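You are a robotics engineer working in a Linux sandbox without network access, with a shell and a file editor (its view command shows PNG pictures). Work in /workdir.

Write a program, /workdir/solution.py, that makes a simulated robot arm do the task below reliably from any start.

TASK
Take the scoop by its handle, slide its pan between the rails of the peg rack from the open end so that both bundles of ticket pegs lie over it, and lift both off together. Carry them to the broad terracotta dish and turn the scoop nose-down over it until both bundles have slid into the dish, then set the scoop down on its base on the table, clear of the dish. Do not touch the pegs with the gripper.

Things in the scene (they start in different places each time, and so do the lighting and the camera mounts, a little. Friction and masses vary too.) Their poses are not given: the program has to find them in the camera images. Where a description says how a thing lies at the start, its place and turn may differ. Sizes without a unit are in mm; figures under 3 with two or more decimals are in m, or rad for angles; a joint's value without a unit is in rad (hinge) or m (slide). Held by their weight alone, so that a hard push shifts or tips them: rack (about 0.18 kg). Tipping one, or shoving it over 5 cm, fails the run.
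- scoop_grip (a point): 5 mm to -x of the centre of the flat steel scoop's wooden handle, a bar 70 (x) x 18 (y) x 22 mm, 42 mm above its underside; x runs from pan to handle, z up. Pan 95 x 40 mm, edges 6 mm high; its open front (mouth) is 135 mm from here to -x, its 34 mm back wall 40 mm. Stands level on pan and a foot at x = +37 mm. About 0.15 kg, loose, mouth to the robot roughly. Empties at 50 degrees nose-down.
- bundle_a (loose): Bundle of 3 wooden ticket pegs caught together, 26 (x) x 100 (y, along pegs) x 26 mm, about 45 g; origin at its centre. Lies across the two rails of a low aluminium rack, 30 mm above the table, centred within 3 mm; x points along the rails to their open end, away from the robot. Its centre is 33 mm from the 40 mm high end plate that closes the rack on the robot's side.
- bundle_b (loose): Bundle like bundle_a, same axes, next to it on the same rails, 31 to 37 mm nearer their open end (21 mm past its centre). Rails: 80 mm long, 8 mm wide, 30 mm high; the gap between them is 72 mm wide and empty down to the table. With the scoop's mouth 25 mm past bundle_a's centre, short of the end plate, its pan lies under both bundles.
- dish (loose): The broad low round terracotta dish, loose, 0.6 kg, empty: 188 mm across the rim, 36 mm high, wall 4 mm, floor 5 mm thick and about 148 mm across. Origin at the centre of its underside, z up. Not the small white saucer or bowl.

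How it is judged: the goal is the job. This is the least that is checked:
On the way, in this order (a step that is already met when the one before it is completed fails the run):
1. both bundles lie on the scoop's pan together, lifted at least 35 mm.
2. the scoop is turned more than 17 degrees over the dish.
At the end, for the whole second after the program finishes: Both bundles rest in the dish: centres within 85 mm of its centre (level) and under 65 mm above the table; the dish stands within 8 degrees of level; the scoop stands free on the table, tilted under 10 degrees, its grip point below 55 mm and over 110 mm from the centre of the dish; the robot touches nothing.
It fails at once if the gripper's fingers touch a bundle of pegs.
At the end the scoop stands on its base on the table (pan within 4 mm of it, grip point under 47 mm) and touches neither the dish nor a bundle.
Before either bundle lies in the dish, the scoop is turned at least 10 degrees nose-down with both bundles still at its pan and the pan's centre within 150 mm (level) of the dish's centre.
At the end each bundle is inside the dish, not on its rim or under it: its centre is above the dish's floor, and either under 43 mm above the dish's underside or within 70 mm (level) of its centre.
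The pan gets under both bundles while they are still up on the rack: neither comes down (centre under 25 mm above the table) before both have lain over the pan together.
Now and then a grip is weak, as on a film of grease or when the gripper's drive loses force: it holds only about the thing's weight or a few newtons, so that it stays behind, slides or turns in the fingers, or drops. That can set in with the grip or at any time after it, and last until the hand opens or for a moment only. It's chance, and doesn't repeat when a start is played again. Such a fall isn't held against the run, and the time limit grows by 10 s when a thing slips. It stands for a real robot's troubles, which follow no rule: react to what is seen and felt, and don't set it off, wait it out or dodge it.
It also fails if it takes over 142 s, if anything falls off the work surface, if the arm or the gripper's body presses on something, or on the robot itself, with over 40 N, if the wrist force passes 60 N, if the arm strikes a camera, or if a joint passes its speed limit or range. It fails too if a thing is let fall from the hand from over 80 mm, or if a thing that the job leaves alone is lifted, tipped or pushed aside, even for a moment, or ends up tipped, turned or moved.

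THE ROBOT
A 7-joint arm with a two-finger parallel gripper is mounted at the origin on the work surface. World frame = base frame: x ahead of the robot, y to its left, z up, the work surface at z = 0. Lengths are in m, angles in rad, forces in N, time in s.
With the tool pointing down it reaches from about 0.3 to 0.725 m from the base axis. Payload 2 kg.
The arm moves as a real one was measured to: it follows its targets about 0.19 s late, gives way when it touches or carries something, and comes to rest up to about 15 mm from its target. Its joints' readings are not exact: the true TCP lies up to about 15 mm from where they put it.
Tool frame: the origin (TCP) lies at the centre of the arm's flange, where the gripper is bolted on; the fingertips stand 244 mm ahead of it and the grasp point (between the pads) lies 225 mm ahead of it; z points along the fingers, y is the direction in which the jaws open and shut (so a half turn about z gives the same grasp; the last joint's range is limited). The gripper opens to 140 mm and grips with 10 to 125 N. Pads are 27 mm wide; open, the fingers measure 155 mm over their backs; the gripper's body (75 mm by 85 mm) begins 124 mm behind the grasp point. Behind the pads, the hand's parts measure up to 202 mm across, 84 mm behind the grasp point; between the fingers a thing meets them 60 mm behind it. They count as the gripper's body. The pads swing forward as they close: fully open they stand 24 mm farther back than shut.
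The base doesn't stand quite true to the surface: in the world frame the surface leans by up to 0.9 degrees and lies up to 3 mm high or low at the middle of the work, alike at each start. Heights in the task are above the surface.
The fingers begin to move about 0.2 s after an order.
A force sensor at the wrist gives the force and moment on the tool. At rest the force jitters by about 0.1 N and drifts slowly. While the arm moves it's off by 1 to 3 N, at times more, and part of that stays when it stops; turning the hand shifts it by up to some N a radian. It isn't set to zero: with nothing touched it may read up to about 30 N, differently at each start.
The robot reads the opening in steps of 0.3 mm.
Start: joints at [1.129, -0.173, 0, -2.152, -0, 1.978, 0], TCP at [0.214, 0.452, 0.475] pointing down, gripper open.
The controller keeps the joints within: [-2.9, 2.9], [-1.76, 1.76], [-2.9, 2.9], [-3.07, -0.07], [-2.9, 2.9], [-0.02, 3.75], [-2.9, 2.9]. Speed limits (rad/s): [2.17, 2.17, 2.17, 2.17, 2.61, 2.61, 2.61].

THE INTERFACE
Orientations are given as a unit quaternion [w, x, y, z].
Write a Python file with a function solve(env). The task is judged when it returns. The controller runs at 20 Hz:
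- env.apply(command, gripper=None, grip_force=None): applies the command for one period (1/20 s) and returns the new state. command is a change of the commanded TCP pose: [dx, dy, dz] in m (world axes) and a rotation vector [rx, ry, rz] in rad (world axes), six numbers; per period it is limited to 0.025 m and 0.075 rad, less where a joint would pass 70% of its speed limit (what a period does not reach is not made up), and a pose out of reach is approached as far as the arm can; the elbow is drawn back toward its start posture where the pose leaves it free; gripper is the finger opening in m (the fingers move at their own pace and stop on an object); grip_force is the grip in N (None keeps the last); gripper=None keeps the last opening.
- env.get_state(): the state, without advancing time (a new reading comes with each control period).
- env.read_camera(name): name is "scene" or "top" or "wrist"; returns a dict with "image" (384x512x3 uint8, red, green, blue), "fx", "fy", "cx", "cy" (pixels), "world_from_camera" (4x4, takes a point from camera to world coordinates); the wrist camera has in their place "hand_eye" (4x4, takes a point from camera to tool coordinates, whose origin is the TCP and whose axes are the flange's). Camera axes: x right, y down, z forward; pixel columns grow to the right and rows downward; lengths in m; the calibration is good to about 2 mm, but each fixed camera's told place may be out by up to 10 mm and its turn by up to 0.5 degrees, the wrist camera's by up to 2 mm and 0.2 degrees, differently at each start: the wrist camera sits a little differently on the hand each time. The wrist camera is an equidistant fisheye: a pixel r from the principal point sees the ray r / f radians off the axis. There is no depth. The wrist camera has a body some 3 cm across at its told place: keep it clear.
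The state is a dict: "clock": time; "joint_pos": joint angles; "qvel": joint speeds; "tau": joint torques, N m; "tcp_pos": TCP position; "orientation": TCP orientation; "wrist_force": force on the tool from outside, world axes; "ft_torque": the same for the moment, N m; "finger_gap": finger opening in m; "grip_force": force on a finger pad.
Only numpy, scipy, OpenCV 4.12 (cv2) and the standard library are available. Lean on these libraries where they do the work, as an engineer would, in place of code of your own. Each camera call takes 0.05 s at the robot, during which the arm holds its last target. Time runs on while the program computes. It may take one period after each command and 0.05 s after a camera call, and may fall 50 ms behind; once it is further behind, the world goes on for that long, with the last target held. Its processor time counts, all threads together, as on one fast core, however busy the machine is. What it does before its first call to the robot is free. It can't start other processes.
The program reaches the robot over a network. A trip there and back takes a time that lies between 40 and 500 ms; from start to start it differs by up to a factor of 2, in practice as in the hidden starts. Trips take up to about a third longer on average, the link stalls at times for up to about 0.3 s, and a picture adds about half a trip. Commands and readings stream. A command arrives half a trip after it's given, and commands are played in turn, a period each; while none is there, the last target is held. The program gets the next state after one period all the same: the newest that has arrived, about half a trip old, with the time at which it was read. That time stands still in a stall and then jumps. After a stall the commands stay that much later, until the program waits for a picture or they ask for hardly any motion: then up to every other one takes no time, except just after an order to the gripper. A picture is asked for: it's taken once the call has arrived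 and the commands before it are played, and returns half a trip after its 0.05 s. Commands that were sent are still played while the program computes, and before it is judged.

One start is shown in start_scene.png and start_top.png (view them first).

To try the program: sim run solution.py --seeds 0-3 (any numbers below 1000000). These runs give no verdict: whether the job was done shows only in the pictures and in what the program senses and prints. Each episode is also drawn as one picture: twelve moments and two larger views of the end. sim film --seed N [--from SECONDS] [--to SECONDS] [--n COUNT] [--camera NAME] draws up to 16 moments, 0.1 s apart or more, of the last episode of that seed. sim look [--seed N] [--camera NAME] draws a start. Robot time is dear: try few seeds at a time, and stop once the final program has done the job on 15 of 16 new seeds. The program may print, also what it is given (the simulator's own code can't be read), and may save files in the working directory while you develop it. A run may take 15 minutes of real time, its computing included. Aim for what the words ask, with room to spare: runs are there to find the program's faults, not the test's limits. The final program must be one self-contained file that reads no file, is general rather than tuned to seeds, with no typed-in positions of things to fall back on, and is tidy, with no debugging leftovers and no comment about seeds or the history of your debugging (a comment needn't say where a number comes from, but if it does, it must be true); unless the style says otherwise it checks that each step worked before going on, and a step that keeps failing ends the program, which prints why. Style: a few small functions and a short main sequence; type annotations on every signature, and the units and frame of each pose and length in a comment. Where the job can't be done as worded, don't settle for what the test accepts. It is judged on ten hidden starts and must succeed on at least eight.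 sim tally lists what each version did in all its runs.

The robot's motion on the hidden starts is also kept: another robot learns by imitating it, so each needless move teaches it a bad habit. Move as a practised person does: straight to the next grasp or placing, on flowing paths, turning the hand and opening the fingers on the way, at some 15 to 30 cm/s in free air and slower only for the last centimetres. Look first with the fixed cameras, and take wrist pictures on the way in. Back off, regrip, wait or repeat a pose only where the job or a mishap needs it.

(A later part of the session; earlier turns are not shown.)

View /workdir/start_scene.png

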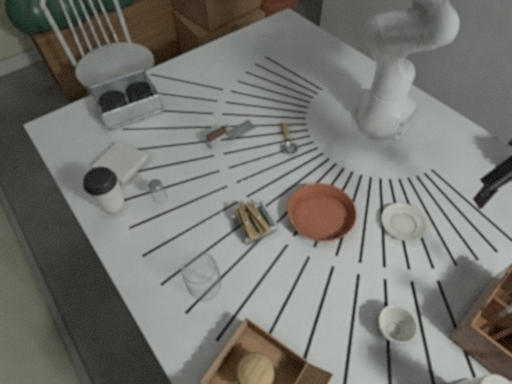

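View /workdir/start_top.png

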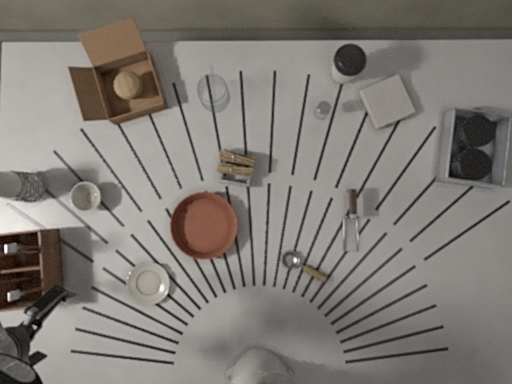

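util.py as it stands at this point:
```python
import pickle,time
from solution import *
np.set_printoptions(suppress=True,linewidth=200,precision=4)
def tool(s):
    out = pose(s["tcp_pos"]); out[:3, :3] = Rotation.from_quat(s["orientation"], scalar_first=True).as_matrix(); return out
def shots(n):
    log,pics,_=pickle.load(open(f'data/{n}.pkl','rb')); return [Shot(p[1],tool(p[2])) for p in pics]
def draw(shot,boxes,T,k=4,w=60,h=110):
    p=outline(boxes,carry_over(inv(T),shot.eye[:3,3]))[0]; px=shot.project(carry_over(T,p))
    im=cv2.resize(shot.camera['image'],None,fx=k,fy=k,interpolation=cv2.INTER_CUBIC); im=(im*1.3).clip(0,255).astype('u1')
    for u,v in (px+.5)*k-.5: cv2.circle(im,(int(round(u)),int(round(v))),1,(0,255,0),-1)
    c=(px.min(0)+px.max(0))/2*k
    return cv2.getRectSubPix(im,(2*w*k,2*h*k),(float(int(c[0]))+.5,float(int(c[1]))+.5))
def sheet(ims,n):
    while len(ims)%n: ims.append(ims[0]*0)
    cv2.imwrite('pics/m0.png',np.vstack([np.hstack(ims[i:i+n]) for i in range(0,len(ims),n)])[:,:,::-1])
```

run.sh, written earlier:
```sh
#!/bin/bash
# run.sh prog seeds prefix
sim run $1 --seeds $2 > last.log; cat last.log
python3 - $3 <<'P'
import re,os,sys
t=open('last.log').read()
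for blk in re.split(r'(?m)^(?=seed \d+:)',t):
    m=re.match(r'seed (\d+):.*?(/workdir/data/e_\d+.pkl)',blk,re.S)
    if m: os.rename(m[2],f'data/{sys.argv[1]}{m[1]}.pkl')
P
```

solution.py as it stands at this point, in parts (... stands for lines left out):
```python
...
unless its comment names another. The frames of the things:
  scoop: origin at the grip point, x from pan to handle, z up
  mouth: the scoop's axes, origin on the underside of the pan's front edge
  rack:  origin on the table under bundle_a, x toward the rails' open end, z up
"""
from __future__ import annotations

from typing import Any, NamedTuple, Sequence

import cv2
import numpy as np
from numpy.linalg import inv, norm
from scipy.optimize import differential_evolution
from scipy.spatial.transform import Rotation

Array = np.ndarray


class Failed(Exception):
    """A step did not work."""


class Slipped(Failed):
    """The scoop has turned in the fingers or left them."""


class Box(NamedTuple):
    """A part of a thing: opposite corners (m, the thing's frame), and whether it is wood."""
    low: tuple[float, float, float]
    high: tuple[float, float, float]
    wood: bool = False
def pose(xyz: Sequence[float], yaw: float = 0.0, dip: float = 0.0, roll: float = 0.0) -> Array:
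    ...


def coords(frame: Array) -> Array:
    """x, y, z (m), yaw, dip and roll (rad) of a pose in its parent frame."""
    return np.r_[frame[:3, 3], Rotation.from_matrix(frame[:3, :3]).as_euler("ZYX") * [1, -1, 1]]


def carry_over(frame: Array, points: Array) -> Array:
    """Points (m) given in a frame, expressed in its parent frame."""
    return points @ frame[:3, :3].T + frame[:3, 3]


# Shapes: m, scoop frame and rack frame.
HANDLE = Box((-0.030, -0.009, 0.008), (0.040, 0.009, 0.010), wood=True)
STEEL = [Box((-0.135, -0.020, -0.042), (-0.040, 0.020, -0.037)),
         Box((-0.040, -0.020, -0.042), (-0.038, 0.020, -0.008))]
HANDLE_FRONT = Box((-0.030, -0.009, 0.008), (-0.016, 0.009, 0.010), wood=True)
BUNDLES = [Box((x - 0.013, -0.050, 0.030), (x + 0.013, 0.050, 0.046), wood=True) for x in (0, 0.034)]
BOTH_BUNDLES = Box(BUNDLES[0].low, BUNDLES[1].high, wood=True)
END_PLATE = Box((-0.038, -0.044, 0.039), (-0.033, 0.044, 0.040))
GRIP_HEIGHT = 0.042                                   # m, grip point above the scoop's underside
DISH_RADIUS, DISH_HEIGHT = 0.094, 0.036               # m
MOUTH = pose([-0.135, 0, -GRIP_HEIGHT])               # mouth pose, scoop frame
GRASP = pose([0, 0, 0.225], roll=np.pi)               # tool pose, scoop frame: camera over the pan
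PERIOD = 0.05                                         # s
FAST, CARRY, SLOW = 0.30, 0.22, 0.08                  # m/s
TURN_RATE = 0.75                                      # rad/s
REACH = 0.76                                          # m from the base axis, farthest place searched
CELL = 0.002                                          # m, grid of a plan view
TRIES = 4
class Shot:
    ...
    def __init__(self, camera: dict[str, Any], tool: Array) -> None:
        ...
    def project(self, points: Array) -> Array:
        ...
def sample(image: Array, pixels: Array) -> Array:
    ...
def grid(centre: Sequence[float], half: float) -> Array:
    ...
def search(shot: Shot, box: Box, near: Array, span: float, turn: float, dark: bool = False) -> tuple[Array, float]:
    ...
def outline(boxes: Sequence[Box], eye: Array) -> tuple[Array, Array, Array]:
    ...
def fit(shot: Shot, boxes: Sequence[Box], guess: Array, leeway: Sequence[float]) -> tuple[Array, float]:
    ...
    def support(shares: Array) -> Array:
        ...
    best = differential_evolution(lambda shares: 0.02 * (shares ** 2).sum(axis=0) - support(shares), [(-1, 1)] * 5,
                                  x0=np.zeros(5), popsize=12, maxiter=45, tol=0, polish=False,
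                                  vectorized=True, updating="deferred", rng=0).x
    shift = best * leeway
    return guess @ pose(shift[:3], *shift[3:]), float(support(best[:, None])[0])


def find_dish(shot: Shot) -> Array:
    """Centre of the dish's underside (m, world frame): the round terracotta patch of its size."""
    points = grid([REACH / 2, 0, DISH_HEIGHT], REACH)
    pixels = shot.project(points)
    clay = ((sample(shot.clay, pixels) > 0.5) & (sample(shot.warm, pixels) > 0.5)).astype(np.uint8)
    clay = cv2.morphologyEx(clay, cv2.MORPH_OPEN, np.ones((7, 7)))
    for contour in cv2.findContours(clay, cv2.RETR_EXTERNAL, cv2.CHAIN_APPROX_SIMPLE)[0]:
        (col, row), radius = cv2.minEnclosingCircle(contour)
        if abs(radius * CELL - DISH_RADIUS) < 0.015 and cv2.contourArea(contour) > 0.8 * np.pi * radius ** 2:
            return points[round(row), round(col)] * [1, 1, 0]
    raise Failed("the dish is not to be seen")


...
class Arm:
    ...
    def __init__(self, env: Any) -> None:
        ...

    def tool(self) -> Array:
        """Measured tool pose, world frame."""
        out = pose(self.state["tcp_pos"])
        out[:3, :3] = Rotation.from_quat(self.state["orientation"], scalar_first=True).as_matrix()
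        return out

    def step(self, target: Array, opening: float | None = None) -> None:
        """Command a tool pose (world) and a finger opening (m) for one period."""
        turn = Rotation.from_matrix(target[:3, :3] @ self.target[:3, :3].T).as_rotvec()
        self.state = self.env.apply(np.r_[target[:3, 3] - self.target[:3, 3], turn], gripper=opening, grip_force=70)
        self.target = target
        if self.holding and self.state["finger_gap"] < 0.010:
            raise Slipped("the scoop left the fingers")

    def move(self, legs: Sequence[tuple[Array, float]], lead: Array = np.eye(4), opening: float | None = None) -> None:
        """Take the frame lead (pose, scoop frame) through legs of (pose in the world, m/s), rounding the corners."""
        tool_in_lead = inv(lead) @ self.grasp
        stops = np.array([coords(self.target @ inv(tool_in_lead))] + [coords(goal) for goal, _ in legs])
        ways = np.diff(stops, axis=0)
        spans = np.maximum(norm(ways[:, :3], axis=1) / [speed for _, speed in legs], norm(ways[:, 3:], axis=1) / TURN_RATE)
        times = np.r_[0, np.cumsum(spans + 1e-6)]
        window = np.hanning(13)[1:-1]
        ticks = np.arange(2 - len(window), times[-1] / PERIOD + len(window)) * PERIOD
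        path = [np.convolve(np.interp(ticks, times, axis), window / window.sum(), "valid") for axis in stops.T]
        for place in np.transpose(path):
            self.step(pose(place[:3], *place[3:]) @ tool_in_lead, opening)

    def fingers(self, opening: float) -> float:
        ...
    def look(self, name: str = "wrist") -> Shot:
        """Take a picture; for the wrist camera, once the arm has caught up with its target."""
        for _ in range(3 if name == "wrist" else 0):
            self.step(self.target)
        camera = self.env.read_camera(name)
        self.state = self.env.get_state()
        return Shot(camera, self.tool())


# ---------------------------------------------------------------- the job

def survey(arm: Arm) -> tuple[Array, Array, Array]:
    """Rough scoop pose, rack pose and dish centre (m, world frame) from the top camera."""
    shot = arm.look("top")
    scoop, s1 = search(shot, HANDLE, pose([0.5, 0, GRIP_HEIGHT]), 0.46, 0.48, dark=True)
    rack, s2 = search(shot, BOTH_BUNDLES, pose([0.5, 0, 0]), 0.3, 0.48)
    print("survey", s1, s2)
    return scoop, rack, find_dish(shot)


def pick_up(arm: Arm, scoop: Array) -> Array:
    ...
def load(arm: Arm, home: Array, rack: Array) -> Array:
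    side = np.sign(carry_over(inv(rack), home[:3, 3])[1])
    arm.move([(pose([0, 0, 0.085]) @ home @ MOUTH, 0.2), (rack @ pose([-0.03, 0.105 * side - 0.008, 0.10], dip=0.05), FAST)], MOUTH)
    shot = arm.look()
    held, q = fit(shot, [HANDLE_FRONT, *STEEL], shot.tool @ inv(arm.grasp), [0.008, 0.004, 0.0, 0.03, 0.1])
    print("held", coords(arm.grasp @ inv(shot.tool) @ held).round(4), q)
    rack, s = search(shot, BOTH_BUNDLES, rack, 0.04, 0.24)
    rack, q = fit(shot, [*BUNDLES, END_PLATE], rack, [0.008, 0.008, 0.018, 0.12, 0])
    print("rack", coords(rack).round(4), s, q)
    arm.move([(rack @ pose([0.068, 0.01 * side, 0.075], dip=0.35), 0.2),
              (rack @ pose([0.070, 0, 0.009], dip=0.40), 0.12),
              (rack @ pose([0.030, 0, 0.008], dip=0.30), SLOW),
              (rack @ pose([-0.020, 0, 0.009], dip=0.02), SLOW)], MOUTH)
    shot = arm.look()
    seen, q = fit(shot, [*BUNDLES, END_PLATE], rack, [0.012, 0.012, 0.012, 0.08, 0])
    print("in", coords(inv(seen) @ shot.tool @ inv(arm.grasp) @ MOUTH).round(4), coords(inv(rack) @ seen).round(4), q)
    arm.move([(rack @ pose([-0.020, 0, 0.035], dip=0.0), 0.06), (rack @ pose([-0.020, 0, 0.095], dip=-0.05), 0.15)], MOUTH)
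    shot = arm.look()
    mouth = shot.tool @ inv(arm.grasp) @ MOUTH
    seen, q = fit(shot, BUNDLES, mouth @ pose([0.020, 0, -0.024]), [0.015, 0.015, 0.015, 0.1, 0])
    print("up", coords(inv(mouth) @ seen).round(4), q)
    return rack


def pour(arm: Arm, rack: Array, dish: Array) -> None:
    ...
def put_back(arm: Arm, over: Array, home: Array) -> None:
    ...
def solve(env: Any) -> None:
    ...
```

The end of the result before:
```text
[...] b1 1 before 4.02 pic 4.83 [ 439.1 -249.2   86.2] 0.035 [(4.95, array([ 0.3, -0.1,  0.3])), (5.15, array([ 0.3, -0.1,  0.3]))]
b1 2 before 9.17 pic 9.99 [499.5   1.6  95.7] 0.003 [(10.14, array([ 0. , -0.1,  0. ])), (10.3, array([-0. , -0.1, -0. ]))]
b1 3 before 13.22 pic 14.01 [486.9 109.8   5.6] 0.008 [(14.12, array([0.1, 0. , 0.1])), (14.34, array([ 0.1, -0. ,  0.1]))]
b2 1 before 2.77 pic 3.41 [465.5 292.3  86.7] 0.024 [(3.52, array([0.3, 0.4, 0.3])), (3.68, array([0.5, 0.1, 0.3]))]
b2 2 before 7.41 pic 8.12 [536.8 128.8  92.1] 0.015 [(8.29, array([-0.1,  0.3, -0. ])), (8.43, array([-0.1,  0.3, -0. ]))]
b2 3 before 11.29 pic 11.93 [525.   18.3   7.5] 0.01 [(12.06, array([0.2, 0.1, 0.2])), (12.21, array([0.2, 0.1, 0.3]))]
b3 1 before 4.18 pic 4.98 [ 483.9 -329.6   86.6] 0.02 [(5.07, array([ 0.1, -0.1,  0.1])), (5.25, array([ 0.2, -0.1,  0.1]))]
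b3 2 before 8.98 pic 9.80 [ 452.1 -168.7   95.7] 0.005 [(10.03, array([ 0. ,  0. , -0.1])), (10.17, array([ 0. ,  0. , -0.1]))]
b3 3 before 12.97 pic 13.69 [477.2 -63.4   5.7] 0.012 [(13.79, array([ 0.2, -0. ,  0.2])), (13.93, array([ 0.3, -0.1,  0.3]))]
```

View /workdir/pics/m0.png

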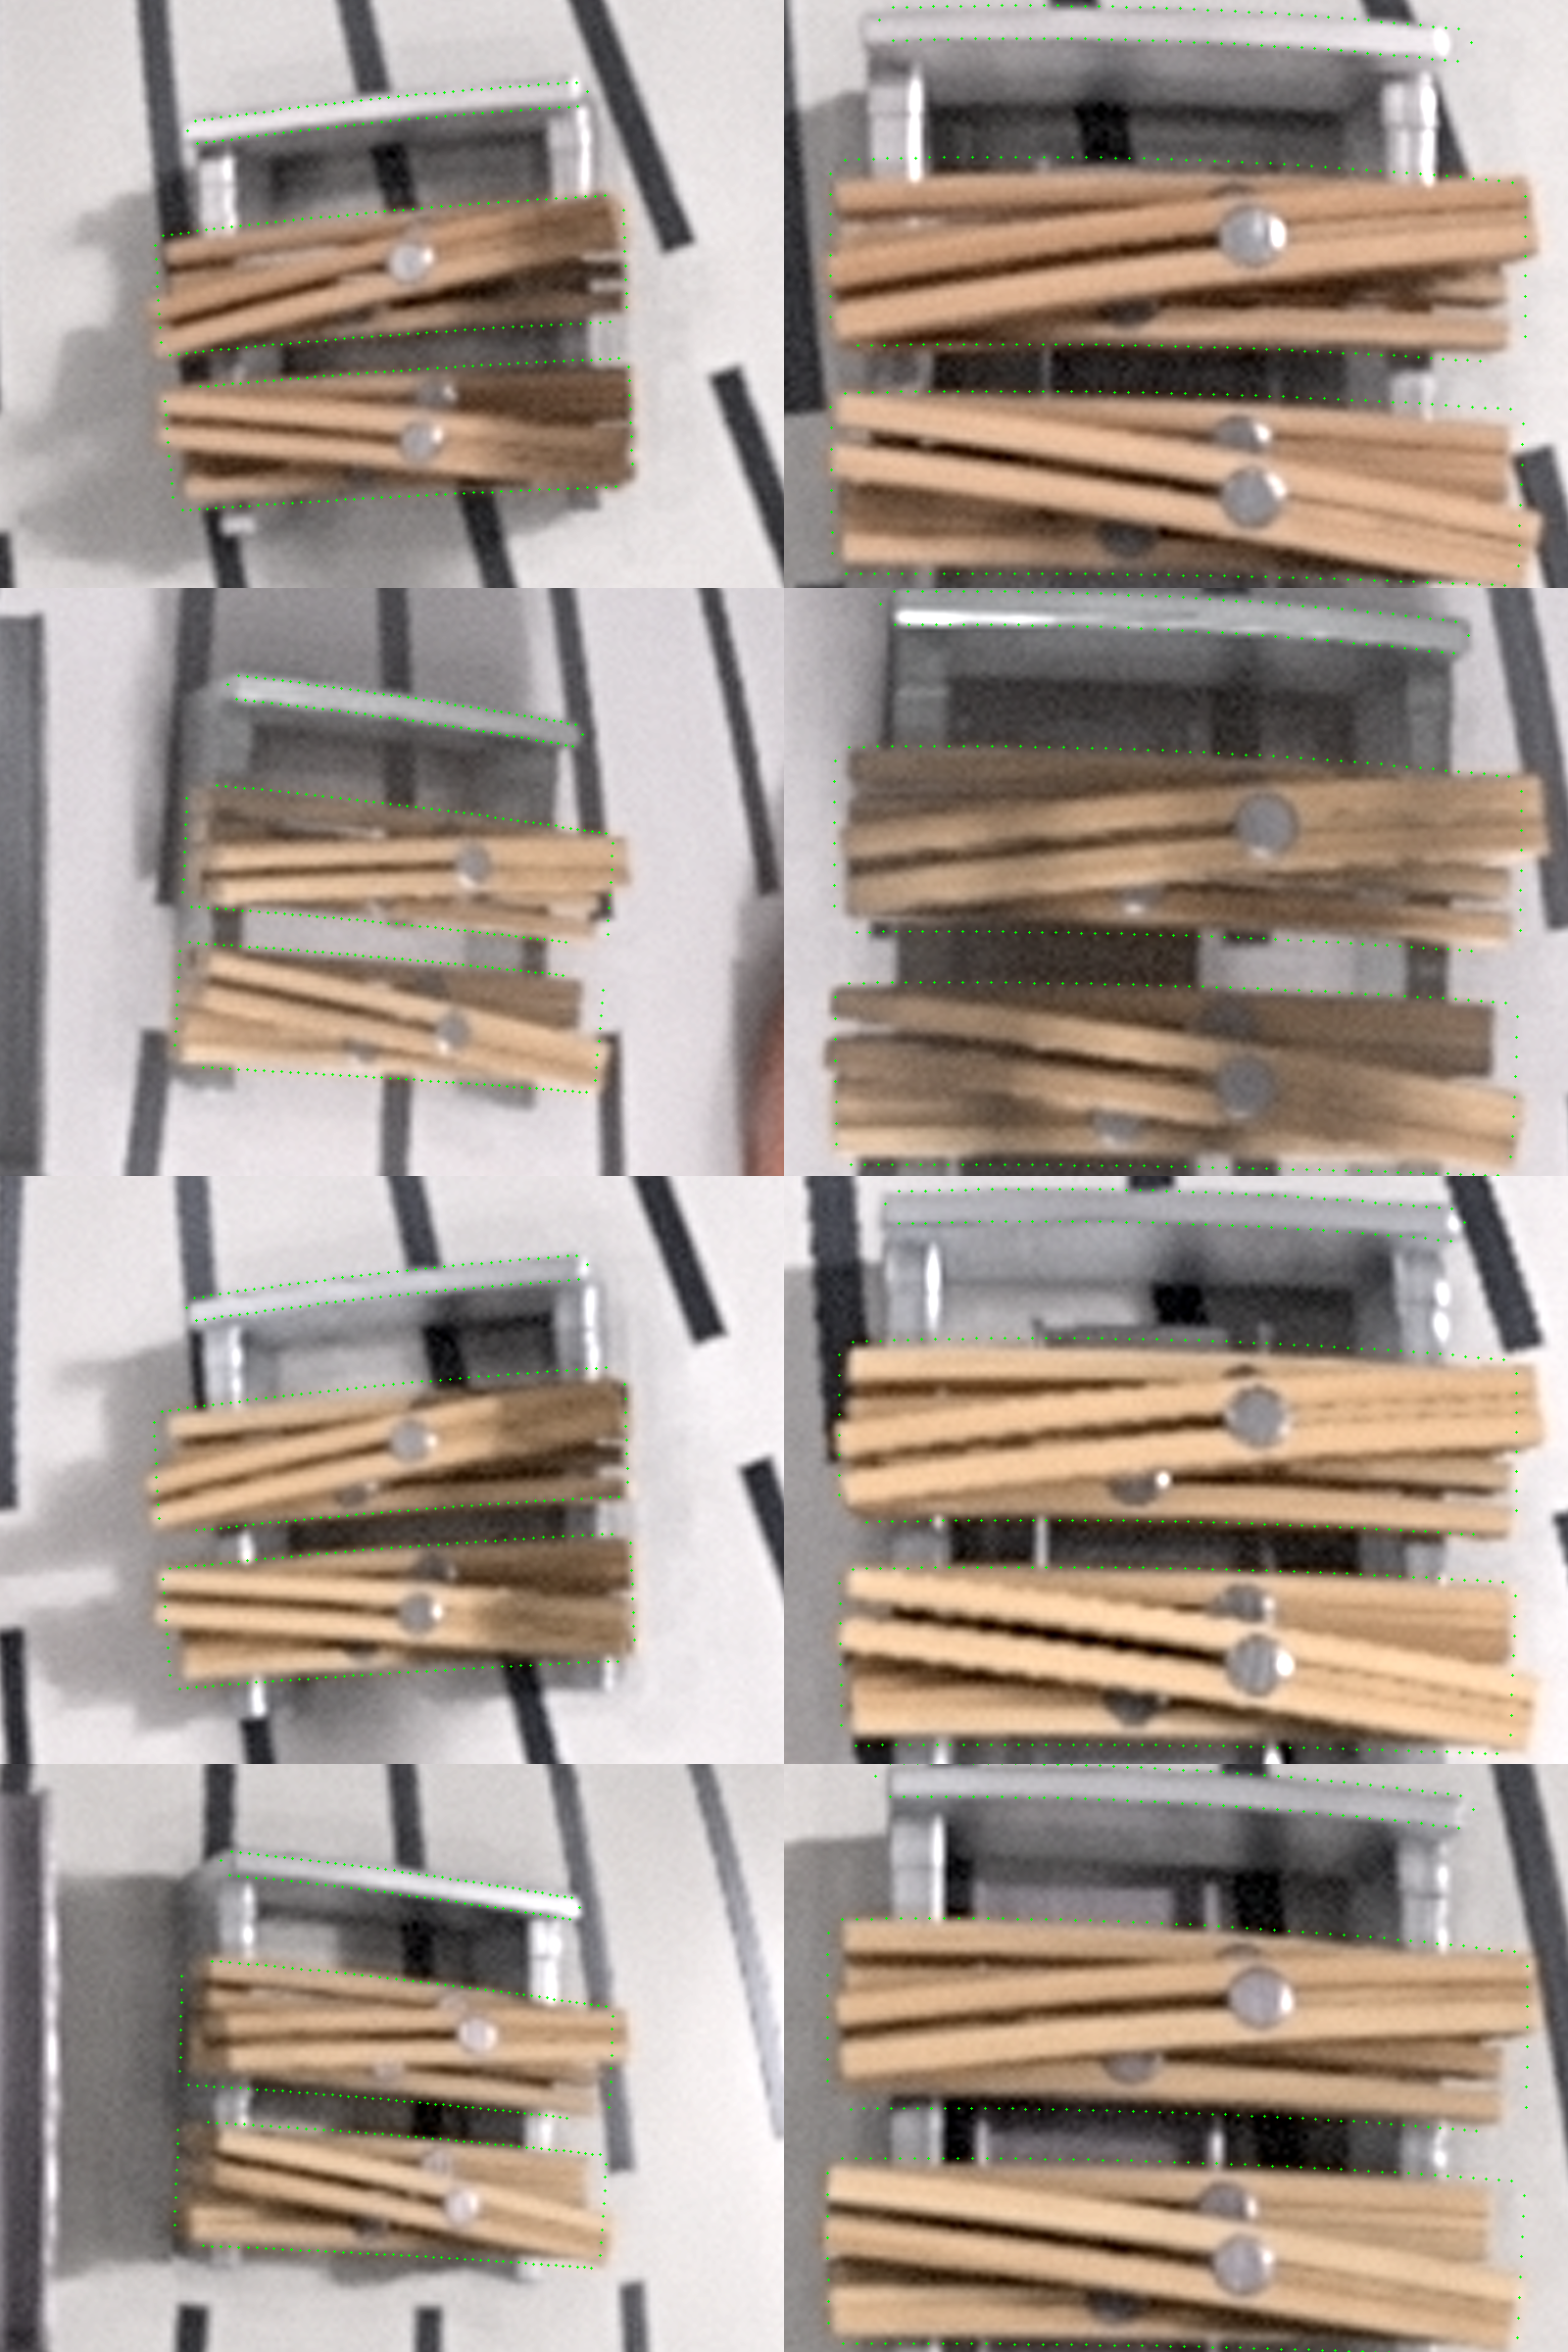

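```bash
cd /workdir; python3 - <<'E'
s=open('solution.py').read()
s=s.replace('''    arm.move([(rack @ pose([0.068,''','''    tr=[]
    for i in range(2):
        for _ in range(8): arm.step(arm.target)
        sh=arm.look(); r2,q=fit(sh, [*BUNDLES, END_PLATE], rack, [0.008, 0.008, 0.012, 0.12, 0]); print("again",coords(inv(rack)@r2).round(4),q,coords(inv(shot.eye)@sh.eye).round(4))
    arm.move([(rack @ pose([-0.03, 0.15*side, 0.10],dip=.05),.3)],MOUTH)
    arm.move([(rack @ pose([-0.03, 0.105*side, 0.10],dip=.05),.3)],MOUTH)
    for _ in range(20): arm.step(arm.target)
    arm.move([(rack @ pose([-0.03, 0.25*side, 0.10],dip=.05),.3),(rack @ pose([-0.03, 0.105*side, 0.10],dip=.05),.3)],MOUTH)
    print("END",len(arm.env.log))
    for _ in range(25): arm.step(arm.target); print(round(arm.state['clock'],2),(coords(inv(arm.target)@arm.tool())*1e3).round(1))
    raise Failed
    arm.move([(rack @ pose([0.068,''')
open('dev2.py','w').write(s+open('rec.py').read())
E
./run.sh dev2.py 1 x
```

```text
seed 1: ran (19.72 s, 0.56 s of it while the program computed)
  peaks (forces smoothed over 0.04 s; joint_speed as a share of its limit): {'wrist_N': 4.05, 'joint_speed': 0.34}
  printed:
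      [top t=0.5]
    survey 0.5366307497024536 0.7994817495346069
      [wrist t=4.8]
    scoop [ 0.5883 -0.2825  0.0381 -0.1453 -0.      0.    ] 0.42861369252204895 0.5186101794242859
    gap 0.015484
    grasp [ 0.0044 -0.     -0.0021  0.      0.0068 -0.    ]
      [wrist t=10.0]
    held [-0.0025 -0.0023 -0.      0.0095 -0.0222 -0.    ] 0.6249259114265442
    rack [ 0.5091  0.1188 -0.0015  0.2219 -0.      0.    ] 0.7875779867172241 0.5894126892089844
      [wrist t=11.3]
    again [ 0.0001  0.0018  0.001   0.0058 -0.      0.    ] 0.5941200256347656 [-0.0014 -0.0004 -0.0001  0.0022  0.0021  0.0003]
      [wrist t=12.7]
    again [ 0.      0.0023  0.0004  0.0056 -0.      0.    ] 0.5933371186256409 [-0.0013 -0.0003 -0.0001  0.0011  0.0054  0.0012]
    END 251
    16.67 [ -6.7 117.9   2.5   9.3  -4.4 -20.4]
    16.72 [ -4.5 111.4   3.1   2.2  -4.1 -17.9]
    16.77 [ -1.4 101.1   3.7  -3.1  -4.  -14.5]
    16.82 [ 2.8 85.2  4.9 -7.7 -3.  -9.6]
    16.88 [  6.   69.4   5.9 -10.9  -1.2  -5. ]
    16.93 [  8.6  53.    6.8 -13.7   0.9  -0.6]
    16.99 [ 10.6  32.4   7.5 -16.8   3.9   4.4]
    17.04 [ 11.2  19.3   7.6 -18.5   5.8   7.2]
    17.09 [ 11.2   9.    7.3 -19.6   7.2   9. ]
    17.12 [ 10.9   4.    7.  -20.    7.9   9.7]
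    17.18 [ 10.3  -1.    6.5 -20.    8.6  10.3]
    17.23 [  9.4  -3.2   5.9 -19.3   9.   10.3]
    17.27 [  8.6  -3.4   5.4 -18.4   9.1  10.2]
    17.32 [  8.   -2.9   5.1 -17.3   9.2   9.9]
    17.37 [  7.5  -1.9   4.8 -15.7   9.3   9.5]
    17.42 [  7.1  -1.    4.7 -14.1   9.4   9.1]
    17.48 [  6.8  -0.1   4.7 -12.7   9.6   8.8]
    17.52 [  6.7   0.3   4.8 -12.    9.8   8.7]
    17.57 [  6.6   0.6   4.9 -11.5  10.1   8.6]
    17.62 [  6.5   0.6   5.  -11.4  10.3   8.6]
    17.69 [  6.5   0.6   5.1 -11.4  10.4   8.6]
    17.74 [  6.5   0.6   5.1 -11.4  10.4   8.6]
    17.79 [  6.5   0.6   5.1 -11.5  10.5   8.6]
    17.8 [  6.5   0.6   5.1 -11.4  10.5   8.6]
    17.83 [  6.5   0.6   5.1 -11.4  10.5   8.6]
    Traceback (most recent call last):
      File "/workdir/dev2.py", line 354, in solve
        try: _solve(r)
             ~~~~~~^^^
      File "/workdir/dev2.py", line 337, in solve
        rack = load(arm, home, pose((home - scoop)[:3, 3]) @ rough)
      File "/workdir/dev2.py", line 296, in load
        raise Failed
    program.Failed
    
    /workdir/data/e_1799222851566379301.pkl
seed 1 drawn, picture: /workdir/pics/film_35_1.png
1 run
```

```bash
cd /workdir; cat > js.py <<'E'
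from util import *
import sys
np.set_printoptions(precision=2)
lim=np.array([2.17]*4+[2.61]*3)
for n in sys.argv[1:]:
    log,pics,_=pickle.load(open(f'data/{n}.pkl','rb')); ks=[p[3] for p in pics]+[len(log)]
    o=[]
    for a,b in zip(ks,ks[1:]):
        if b>a:
            v=np.abs([l[2]['qvel'] for l in log[a:b]])/lim; i,j=np.unravel_index(v.argmax(),v.shape); o.append('j%d %.2f@%.1f'%(j+1,v.max(),log[a+i][2]['clock']))
    q=np.array([l[2]['joint_pos'] for l in log]); print(n,o,q.min(0),q.max(0))
E
python3 js.py b0 b1 b2 b3
```

View /workdir/pics/film_34_3.png

```text
b0 ['j2 0.20@2.8', 'j1 0.18@7.5', 'j6 0.23@9.9', 'j6 0.16@13.8', 'j7 0.48@17.8', 'j7 0.59@20.8'] [-0.87 -0.17 -0.21 -2.41 -0.22  1.98 -2.12] [ 1.13  0.52  0.62 -1.56  1.16  2.74  0.7 ]
b1 ['j2 0.33@4.0', 'j1 0.17@9.0', 'j6 0.23@13.2', 'j6 0.13@15.6', 'j7 0.40@19.4', 'j7 0.61@22.7'] [-0.32 -0.45 -0.53 -2.53 -0.98  1.98 -0.45] [ 1.13  0.53  0.1  -1.55  0.18  2.77  2.11]
b2 ['j4 0.26@2.7', 'j1 0.19@7.4', 'j6 0.24@9.5', 'j6 0.17@13.5', 'j7 0.51@16.9', 'j7 0.70@19.8'] [-0.72 -0.17 -0.24 -2.34 -0.18  1.98 -2.13] [ 1.13  0.57  0.49 -1.57  1.19  2.71  0.52]
b3 ['j4 0.39@4.2', 'j7 0.36@9.0', 'j6 0.22@12.9', 'j6 0.17@15.3', 'j7 0.32@19.4', 'j7 0.68@22.7'] [-0.35 -0.43 -0.55 -2.5  -0.85  1.92 -0.85] [ 1.13  0.61  0.05 -1.58  0.21  2.79  2.1 ]
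```

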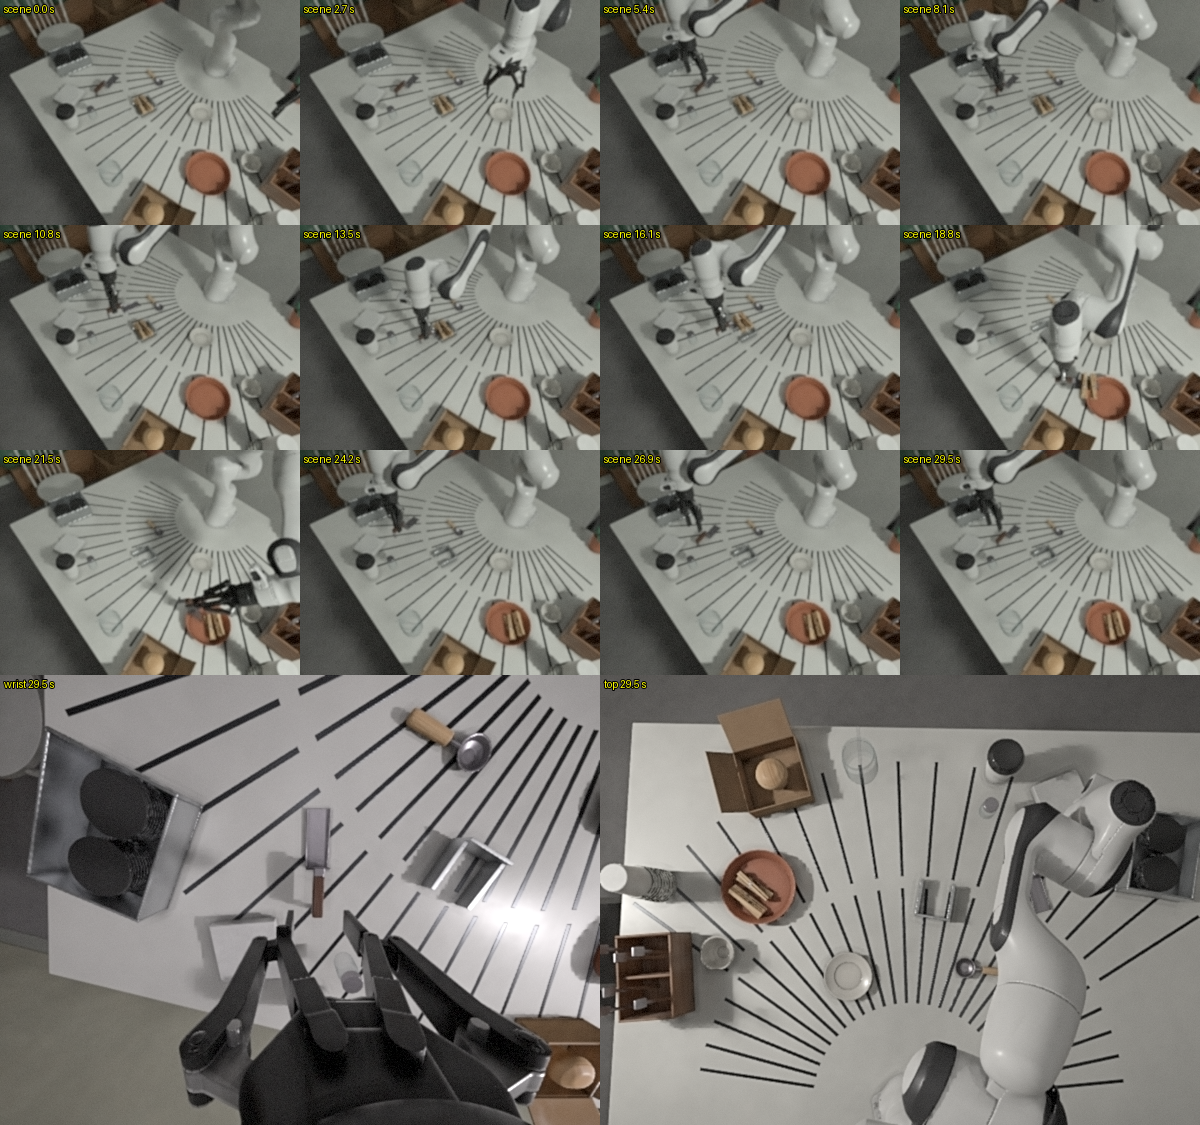

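```bash
cd /workdir; cp solution.py v1.py.bak; python3 - <<'E'
s=open('solution.py').read()
s=s.replace("from typing import Any","from dataclasses import dataclass\nfrom typing import Any")
s=s.replace('''    """A step did not work."""


class Slipped(Failed):
    """The scoop has turned in the fingers or left them."""
''','''    """A step did not work."""


class BadGrip(Failed):
    """A failure that a fresh grip on the scoop can mend."""
''').replace("raise Slipped","raise BadGrip")
s=s.replace('''def carry_over(''','''def raised(frame: Array, height: float) -> Array:
    """A pose (world) moved straight up by height (m)."""
    return pose([0, 0, height]) @ frame


def carry_over(''',1)
s=s.replace('''
PERIOD = ''','''UNDER = pose([-0.020, 0, 0.011], dip=0.02)            # mouth pose, rack frame: pan under both bundles
LOADED = 0.040                                        # m of the pan's length; one bundle covers 26 mm

PERIOD = ''')
s=s.replace('''def find_dish(''','''def wood_at(shot: Shot, points: Array) -> Array:
    """1 where the picture shows light wood at a grid of points (m, world frame), else 0."""
    pixels = shot.project(points)
    wood = (sample(shot.warm, pixels) > 0.5) & (sample(shot.clay, pixels) < 0.5)
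    return cv2.morphologyEx(wood.astype(np.uint8), cv2.MORPH_OPEN, np.ones((2, 2)))


def covered(shot: Shot, scoop: Array) -> float:
    """How much of the pan's length (m) bundles cover; pegs well below it look too short to count. scoop: world."""
    points = grid([-0.088, 0, -0.020], 0.070)         # scoop frame, at the height of the pegs
    points = points[np.abs(points[:, 0, 0] + 0.088) < 0.050]
    wood, across = wood_at(shot, carry_over(scoop, points)), points[0, :, 1]
    nearby = cv2.dilate(wood, np.ones((11, 1))) > 0   # lets the pegs lie askew
    length = np.where(nearby, across, -1).max(axis=1) - np.where(nearby, across, 1).min(axis=1)
    over_pan = wood[:, np.abs(across) < 0.018].mean(axis=1) > 0.4
    return CELL * np.count_nonzero(over_pan & (length > 0.092))


def find_dish(''')
s=s.replace('''    def step(self''','''    def scoop(self) -> Array:
        """Measured pose of the held scoop, world frame."""
        return self.tool() @ inv(self.grasp)

    def step(self''').replace("grip_force=70","grip_force=50")
s=s.replace('''        times = np.r_[0, np.cumsum(spans + 1e-6)]
''','''        times = np.r_[0, np.cumsum(spans + 1e-6)]
        if spans[-1] > 0.2:                           # the last 0.1 s at a third of the speed: no overshoot
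            stops = np.insert(stops, -1, stops[-1] - ways[-1] * 0.1 / spans[-1], axis=0)
            times = np.r_[times[:-1], times[-1] - 0.1, times[-1] + 0.2]
''').replace('range(3 if name','range(2 if name')
s=s[:s.index('def survey(')]+'''@dataclass
class Job:
    """What is known of the things; m, world frame."""
    scoop: Array                                      # pose in which it last stood
    rack: Array                                       # pose
    dish: Array                                       # centre of its underside
    home: Array | None = None                         # pose in which the scoop stood at the start
    loaded: bool = False
    poured: bool = False


def survey(arm: Arm) -> Job:
    """Find the things roughly with the top camera."""
    for _ in range(TRIES):
        shot = arm.look("top")
        scoop, scoop_score = search(shot, HANDLE, pose([REACH / 2, 0, GRIP_HEIGHT]), 0.5, 0.48, dark=True)
        rack, rack_score = search(shot, BOTH_BUNDLES, pose([REACH / 2, 0, 0]), 0.4, 0.48)
        dish = find_dish(shot)
        print("survey", scoop_score, rack_score) #D
        if scoop_score > 0 and rack_score > 0.45 and dish is not None:
            return Job(scoop, rack, dish)
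    raise Failed("the top camera does not show the scoop, the bundles and the dish")


def locate_scoop(arm: Arm, near: Array, opening: float) -> tuple[Array, Shot]:
    """Scoop pose (world) from above a pose near it, with the fingers at an opening (m); and the picture."""
    for height, span, turn in ((0.09, 0.05, 0.24), (0.19, 0.15, 0.8)):
        arm.move([(raised(near, height), FAST)], opening=opening)
        shot = arm.look()
        rough, score = search(shot, HANDLE, near, span, turn, dark=True)
        scoop, support = fit(shot, [HANDLE, *STEEL], rough, [0.008, 0.008, 0.018, 0.12, 0])
        print("scoop", coords(scoop).round(4), score, support) #D
        if support < 0.38:                            # it may have come down leaning on something
            scoop, support = fit(shot, [HANDLE, *STEEL], raised(rough, 0.02), [0.02, 0.02, 0.03, 0.15, 0.5])
            print("lean", coords(scoop).round(4), support) #D
        if score > 0 and support > 0.38:
            return scoop, shot
    raise Failed("the scoop is not to be seen standing on its base")


def pick_up(arm: Arm, job: Job) -> None:
    """Grip the scoop's handle from above."""
    scoop, shot = locate_scoop(arm, job.scoop, 0.10)
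    if job.home is None:                              # the top camera's error is much the same for all things
        error = (scoop - job.scoop)[:3, 3] * [1, 1, 0]
        job.home, job.rack, job.dish = scoop, pose(error) @ job.rack, job.dish + error
    job.scoop, job.loaded = scoop, covered(shot, scoop) >= LOADED
    arm.move([(raised(scoop, 0.03), 0.16), (scoop, SLOW)], opening=0.05)
    if not 0.012 < arm.fingers(0) < 0.022:
        raise BadGrip("the fingers did not close on the handle")
    x, _, z, _, dip, _ = coords(GRASP @ inv(arm.tool()) @ scoop)     # the fingers centre and square the rest
    arm.grasp, arm.holding = inv(pose([x, 0, z], dip=dip)) @ GRASP, True
    print("grasp", coords(GRASP @ inv(arm.grasp)).round(4), arm.state["finger_gap"]) #D


def check_grip(arm: Arm, shot: Shot) -> None:
    """Make sure that the empty scoop still sits in the fingers as it was gripped."""
    seen, support = fit(shot, [HANDLE_FRONT, *STEEL], arm.scoop(), [0.010, 0.004, 0, 0.03, 0.4])
    print("held", coords(inv(arm.scoop()) @ seen).round(4), support) #D
    if support < 0.42 or abs(coords(inv(arm.scoop()) @ seen)[4]) > 0.08:
        raise BadGrip("the scoop has turned in the fingers")


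def slide_in(arm: Arm, job: Job) -> None:
    """Look at the rack from beside it, swing round to its open end and slide the pan in."""
    side = np.sign(carry_over(inv(job.rack), job.scoop[:3, 3])[1])
    arm.move([(raised(job.scoop @ MOUTH, 0.07), 0.2), (job.rack @ pose([-0.06, 0.105 * side - 0.004, 0.075]), FAST)], MOUTH)
    shot = arm.look()
    check_grip(arm, shot)
    rough, score = search(shot, BOTH_BUNDLES, job.rack, 0.04, 0.24)
    rack, support = fit(shot, [*BUNDLES, END_PLATE], rough, [0.008, 0.008, 0.018, 0.12, 0])
    print("rack", coords(rack).round(4), coords(inv(job.rack) @ rack).round(4), score, support) #D
    if score < 0.45 or support < 0.25:
        raise Failed("the two bundles do not lie on the rack")
    job.rack, job.dish = rack, job.dish + (rack - job.rack)[:3, 3]
    arm.move([(rack @ pose([0.066, 0.012 * side, 0.078], dip=0.36), 0.2),      # nose-down: the tail stays high
              (rack @ pose([0.072, 0, 0.011], dip=0.40), 0.13),
              (rack @ pose([0.030, 0, 0.010], dip=0.28), SLOW),
              (rack @ UNDER, SLOW)], MOUTH)


def lift(arm: Arm, job: Job) -> None:
    """Make sure that both bundles lie over the pan, and raise them off the rails."""
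    for _ in range(TRIES):
        shot = arm.look()
        rack, support = fit(shot, [*BUNDLES, END_PLATE], job.rack, [0.012, 0.012, 0.008, 0.08, 0])
        print("in", coords(inv(rack) @ arm.scoop() @ MOUTH).round(4), coords(inv(job.rack) @ rack).round(4), support, covered(shot, arm.scoop())) #D
        job.rack = rack if support > 0.35 else job.rack
        miss = (job.rack @ UNDER - arm.scoop() @ MOUTH)[:3, 3] * [1, 1, 0]
        mouth = pose(miss) @ arm.target @ inv(arm.grasp) @ MOUTH
        if norm(miss) < 0.012 and covered(shot, arm.scoop()) >= LOADED:
            break
        arm.move([(mouth, SLOW)], MOUTH)
    else:
        raise Failed("the pan does not get under both bundles")
    top = pose(mouth[:3, 3] + [0, 0, 0.064], coords(mouth)[3], dip=-0.04)
    arm.move([(raised(mouth, 0.005), 0.06), (raised(mouth, 0.025), SLOW), (top, 0.15)], MOUTH)
    cover = covered(arm.look(), arm.scoop())
    print("up", cover) #D
    if cover < LOADED:
        raise BadGrip("the bundles did not come up with the pan")


def load(arm: Arm, job: Job) -> None:
    """Get both bundles onto the pan and into the air, from wherever the scoop stands."""
    along, across, _ = carry_over(inv(job.rack) @ job.scoop, MOUTH[:3, 3])
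    if -0.04 < along < 0.09 and abs(across) < 0.02:   # regripped at the rails
        arm.move([(job.rack @ pose([along, 0, UNDER[2, 3]]), 0.05), (job.rack @ UNDER, SLOW)], MOUTH)
        lift(arm, job)
    elif job.loaded:                                  # came down with the bundles still on it
        arm.move([(raised(job.scoop, 0.075), 0.15)])
    else:
        slide_in(arm, job)
        lift(arm, job)


def pour(arm: Arm, job: Job) -> None:
    """Carry the bundles to the dish and tip them in."""
    # The scoop comes in askew, so that its tail stays within reach and the leaning hand off the base.
    bearing, distance = np.arctan2(job.dish[1], job.dish[0]), norm(job.dish[:2])
    tail_in_reach = (0.71 ** 2 - distance ** 2 - 0.2 ** 2) / (2 * 0.2 * distance)
    hand_off_base = (distance ** 2 + 0.2 ** 2 - 0.41 ** 2) / (2 * 0.2 * distance)
    askew = np.arccos(np.clip(min(tail_in_reach, hand_off_base), -0.2, 1))
    over = pose(job.dish, bearing - np.sign(job.dish[1] - job.rack[1, 3]) * askew)
    mouth = arm.target @ inv(arm.grasp) @ MOUTH
    arm.move([(mouth @ pose([-0.025, 0, 0.025]), 0.15), (over @ pose([0.045, 0, 0.080], dip=-0.04), CARRY),
              (over @ pose([0.033, 0, 0.052], dip=0.3), SLOW), (over @ pose([0.033, 0, 0.044], dip=0.9), SLOW)], MOUTH)
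    job.poured = True
    for _ in range(TRIES):
        cover = covered(arm.look(), arm.scoop())
        print("poured", cover) #D
        if cover < 0.010:
            return
        arm.move([(over @ pose([0.045, 0, 0.060], dip=1.05), SLOW)], MOUTH)
    raise Failed("a bundle stays on the pan")


def put_back(arm: Arm, job: Job) -> None:
    """Stand the scoop where it stood at the start, the one place known to be free."""
    x, y, _, yaw, dip, _ = coords(arm.target @ inv(arm.grasp))
    arm.move([(pose([x, y, 0.21], yaw, 0.75 * dip), 0.2), (raised(job.home, 0.125), FAST)])
    check_grip(arm, arm.look())
    arm.move([(raised(job.home, 0.02), 0.22), (job.home, 0.06)])
    arm.holding, job.scoop = False, job.home
    arm.fingers(0.06)
    job.scoop, _ = locate_scoop(arm, job.home, 0.10)
    if abs(coords(job.scoop)[4]) > 0.1:
        raise BadGrip("the scoop does not stand level")


def let_go(arm: Arm, job: Job) -> None:
    """After a mishap: lay the scoop down if it is still held, note where it is, and lift the hand clear."""
    if arm.holding:
        arm.holding = False
        x, y, height, yaw, _, _ = coords(arm.scoop())
        job.scoop = pose([x, y, job.home[2, 3]], yaw)
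        if arm.state["finger_gap"] > 0.010:
            # It may hang nose-down, so the grip comes down on an arc around the mouth.
            radius = norm(MOUTH[:3, 3])
            angles = np.linspace(np.arcsin(min(height / radius, 0.99)), np.arcsin(GRIP_HEIGHT / radius), 5)
            arc = [pose(MOUTH[:3, 3] + radius * np.array([np.cos(a), 0, np.sin(a)])) for a in angles]
            job.scoop = job.home if job.poured else job.scoop @ pose([-arc[0][0, 3], 0, 0])
            arm.move([(job.scoop @ place, 0.1) for place in arc])
    arm.grasp = GRASP
    arm.fingers(0.05)
    hand = arm.target @ inv(GRASP)
    arm.move([(raised(hand, max(0.0, 0.12 - hand[2, 3])), 0.2)])


def check_dish(arm: Arm, job: Job) -> None:
    """Make sure that the top camera shows more wood in the dish than one bundle has."""
    shot = arm.look("top")
    centre = find_dish(shot)
    points = grid((job.dish if centre is None else centre) + [0, 0, 0.02], DISH_RADIUS)
    inside = norm(points - points.mean(axis=(0, 1)), axis=2) < 0.9 * DISH_RADIUS
    print("dish", centre, wood_at(shot, points)[inside].sum() * CELL ** 2) #D
    if wood_at(shot, points)[inside].sum() * CELL ** 2 < 1.2 * 0.026 * 0.100:
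        raise Failed("the dish does not show two bundles")


def do_job(arm: Arm, job: Job) -> None:
    """Run the steps that are still to do, with a fresh grip after each mishap."""
    for _ in range(TRIES):
        try:
            pick_up(arm, job)
            if not job.poured:
                load(arm, job)
                pour(arm, job)
            put_back(arm, job)
            return
        except Failed as mishap:
            let_go(arm, job)
            if not isinstance(mishap, BadGrip):
                raise
            print(f"Gripping again: {mishap}.")
    raise Failed("the grip keeps failing")


def solve(env: Any) -> None:
    """Do the task, or print why not."""
    arm = Arm(env)
    try:
        job = survey(arm)
        do_job(arm, job)
        check_dish(arm, job)
        print("Done: the bundles are in the dish and the scoop stands on the table.")
    except Failed as reason:
        print(f"Stopped: {reason}.")
'''
s=s.replace('''def find_dish(shot: Shot) -> Array:''','''def find_dish(shot: Shot) -> Array | None:''').replace('''    raise Failed("the dish is not to be seen")''','''    return None''')
open('solution.py','w').write(s)
E
cat > t4.py <<'E'
from util import *
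class A:
    def __init__(s,sh): s.sh=sh
    def scoop(s): return s.sh.tool@inv(GRASP)
    def look(s,n): return s.sh
for n in ('b0','b1','b2','b3'):
    S=shots(n); print(n,[covered(S[k],S[k].tool@inv(GRASP)) for k in (2,3,4,5)], 'as if left below:',covered(S[3],raised(S[3].tool@inv(GRASP),0.05)))
    for k in (2,5): check_grip(A(S[k]),S[k])
    check_dish(A(S[-1]),None)
E
python3 t4.py
cat > kin.py <<'E'
from util import *
import solution
a=[0,0,0,.0825,-.0825,0,.088];d=[.333,0,.316,0,.384,0,0];al=np.array([0,-1,1,1,-1,1,1])*np.pi/2
def fk(q):
    T=np.eye(4);zs=[];ps=[]
    for i in range(7):
        ca,sa,c,s=np.cos(al[i]),np.sin(al[i]),np.cos(q[i]),np.sin(q[i])
        T=T@np.array([[c,-s,0,a[i]],[s*ca,c*ca,-sa,-sa*d[i]],[s*sa,c*sa,ca,ca*d[i]],[0,0,0,1]]);zs.append(T[:3,2]);ps.append(T[:3,3])
    T=T@pose([0,0,.107]);zs=np.array(zs)
    return T,np.r_[np.cross(zs,T[:3,3]-ps).T,zs.T]
q0=np.array([1.129,-.173,0,-2.152,0,1.978,0]);lim=np.array([2.17]*4+[2.61]*3)
class Env:
    def __init__(s): s.q=q0.copy();s.T=fk(q0)[0];s.Q=[q0]
    def get_state(s):
        T=fk(s.q)[0];return dict(tcp_pos=T[:3,3],orientation=Rotation.from_matrix(T[:3,:3]).as_quat(scalar_first=True),finger_gap=.016,grip_force=50)
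    def apply(s,c,**k):
        s.T=s.T.copy();s.T[:3,3]+=c[:3];s.T[:3,:3]=Rotation.from_rotvec(c[3:]).as_matrix()@s.T[:3,:3]
        s.mx=max(getattr(s,'mx',0),norm(c[:3])/.025,norm(c[3:])/.075)
        for i in range(3):
            T,J=fk(s.q);e=np.r_[s.T[:3,3]-T[:3,3],Rotation.from_matrix(s.T[:3,:3]@T[:3,:3].T).as_rotvec()];P=np.linalg.pinv(J)
            s.q=s.q+P@e+(np.eye(7)-P@J)@(q0-s.q)*(G if i==0 else 0)
        s.Q.append(s.q);return s.get_state()
if __name__=='__main__':
  np.set_printoptions(precision=2)
  for G in (0,.02,.05,.1,.3):
    log,pics,c=pickle.load(open('data/b2.pkl','rb')); e=Env()
    for l in log: e.apply(l[0])
    Q=np.array(e.Q);print(G,Q.min(0),Q.max(0),(abs(np.diff(Q,axis=0))/.05/lim).max(0))
E
python3 kin.py
```

```text
b0 [np.float64(0.0), np.float64(0.058), np.float64(0.05), np.float64(0.0)] as if left below: 0.0
held [-0.0019 -0.0001  0.     -0.0027  0.0043  0.    ] 0.6463338732719421
held [-0.0016  0.0003  0.     -0.0016 -0.0013  0.    ] 0.6466437578201294
dish [ 0.486 -0.312  0.   ] 0.004672
b1 [np.float64(0.0), np.float64(0.066), np.float64(0.06), np.float64(0.0)] as if left below: 0.0
held [ 0.0013 -0.0026  0.      0.0063 -0.0015  0.    ] 0.6234506368637085
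held [ 0.0009 -0.0018  0.      0.0044  0.0077 -0.    ] 0.5596715211868286
dish [0.494 0.366 0.   ] 0.005232
b2 [np.float64(0.0), np.float64(0.06), np.float64(0.056), np.float64(0.0)] as if left below: 0.0
held [-0.0012 -0.0009 -0.      0.0117  0.0127  0.    ] 0.6750495433807373
held [-0.0011  0.0006 -0.      0.0039  0.0123  0.    ] 0.6598334312438965
dish [ 0.514 -0.242  0.   ] 0.005168
b3 [np.float64(0.0), np.float64(0.058), np.float64(0.058), np.float64(0.0)] as if left below: 0.0
held [-0.0057 -0.0017  0.      0.0125 -0.0133  0.    ] 0.61894690990448
held [-0.0052 -0.0009  0.      0.0094 -0.0026  0.    ] 0.6403953433036804
0 [-0.31 -0.17 -0.48 -2.37 -0.14  1.97 -2.16] [ 1.13  0.59  0.23 -1.54  1.24  2.73  0.51] [0.17 0.29 0.24 0.4  0.43 0.27 0.7 ]
0.02 [-0.21 -0.17 -0.53 -2.38 -0.01  1.98 -2.17] [ 1.13  0.58  0.   -1.54  1.25  2.73  0.37] [0.22 0.29 0.19 0.4  0.43 0.29 0.7 ]
0.05 [-0.1  -0.17 -0.68 -2.38 -0.01  1.98 -2.17] [ 1.13  0.58  0.   -1.54  1.26  2.73  0.37] [0.25 0.29 0.2  0.4  0.43 0.31 0.7 ]
0.1 [-0.02 -0.17 -0.75 -2.38 -0.01  1.98 -2.17] [ 1.13  0.58  0.   -1.54  1.27  2.73  0.37] [0.27 0.29 0.23 0.4  0.43 0.32 0.71]
0.3 [ 0.05 -0.17 -0.77 -2.38 -0.01  1.98 -2.17] [ 1.13  0.58  0.   -1.54  1.28  2.73  0.37] [0.38 0.29 0.24 0.4  0.46 0.33 0.73]
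Traceback (most recent call last):
  File "/workdir/t4.py", line 9, in <module>
    check_dish(A(S[-1]),None)
    ~~~~~~~~~~^^^^^^^^^^^^^^^
  File "/workdir/solution.py", line 458, in check_dish
    points = grid((job.dish if centre is None else centre) + [0, 0, 0.02], DISH_RADIUS)
                   ^^^^^^^^
AttributeError: 'NoneType' object has no attribute 'dish'
```

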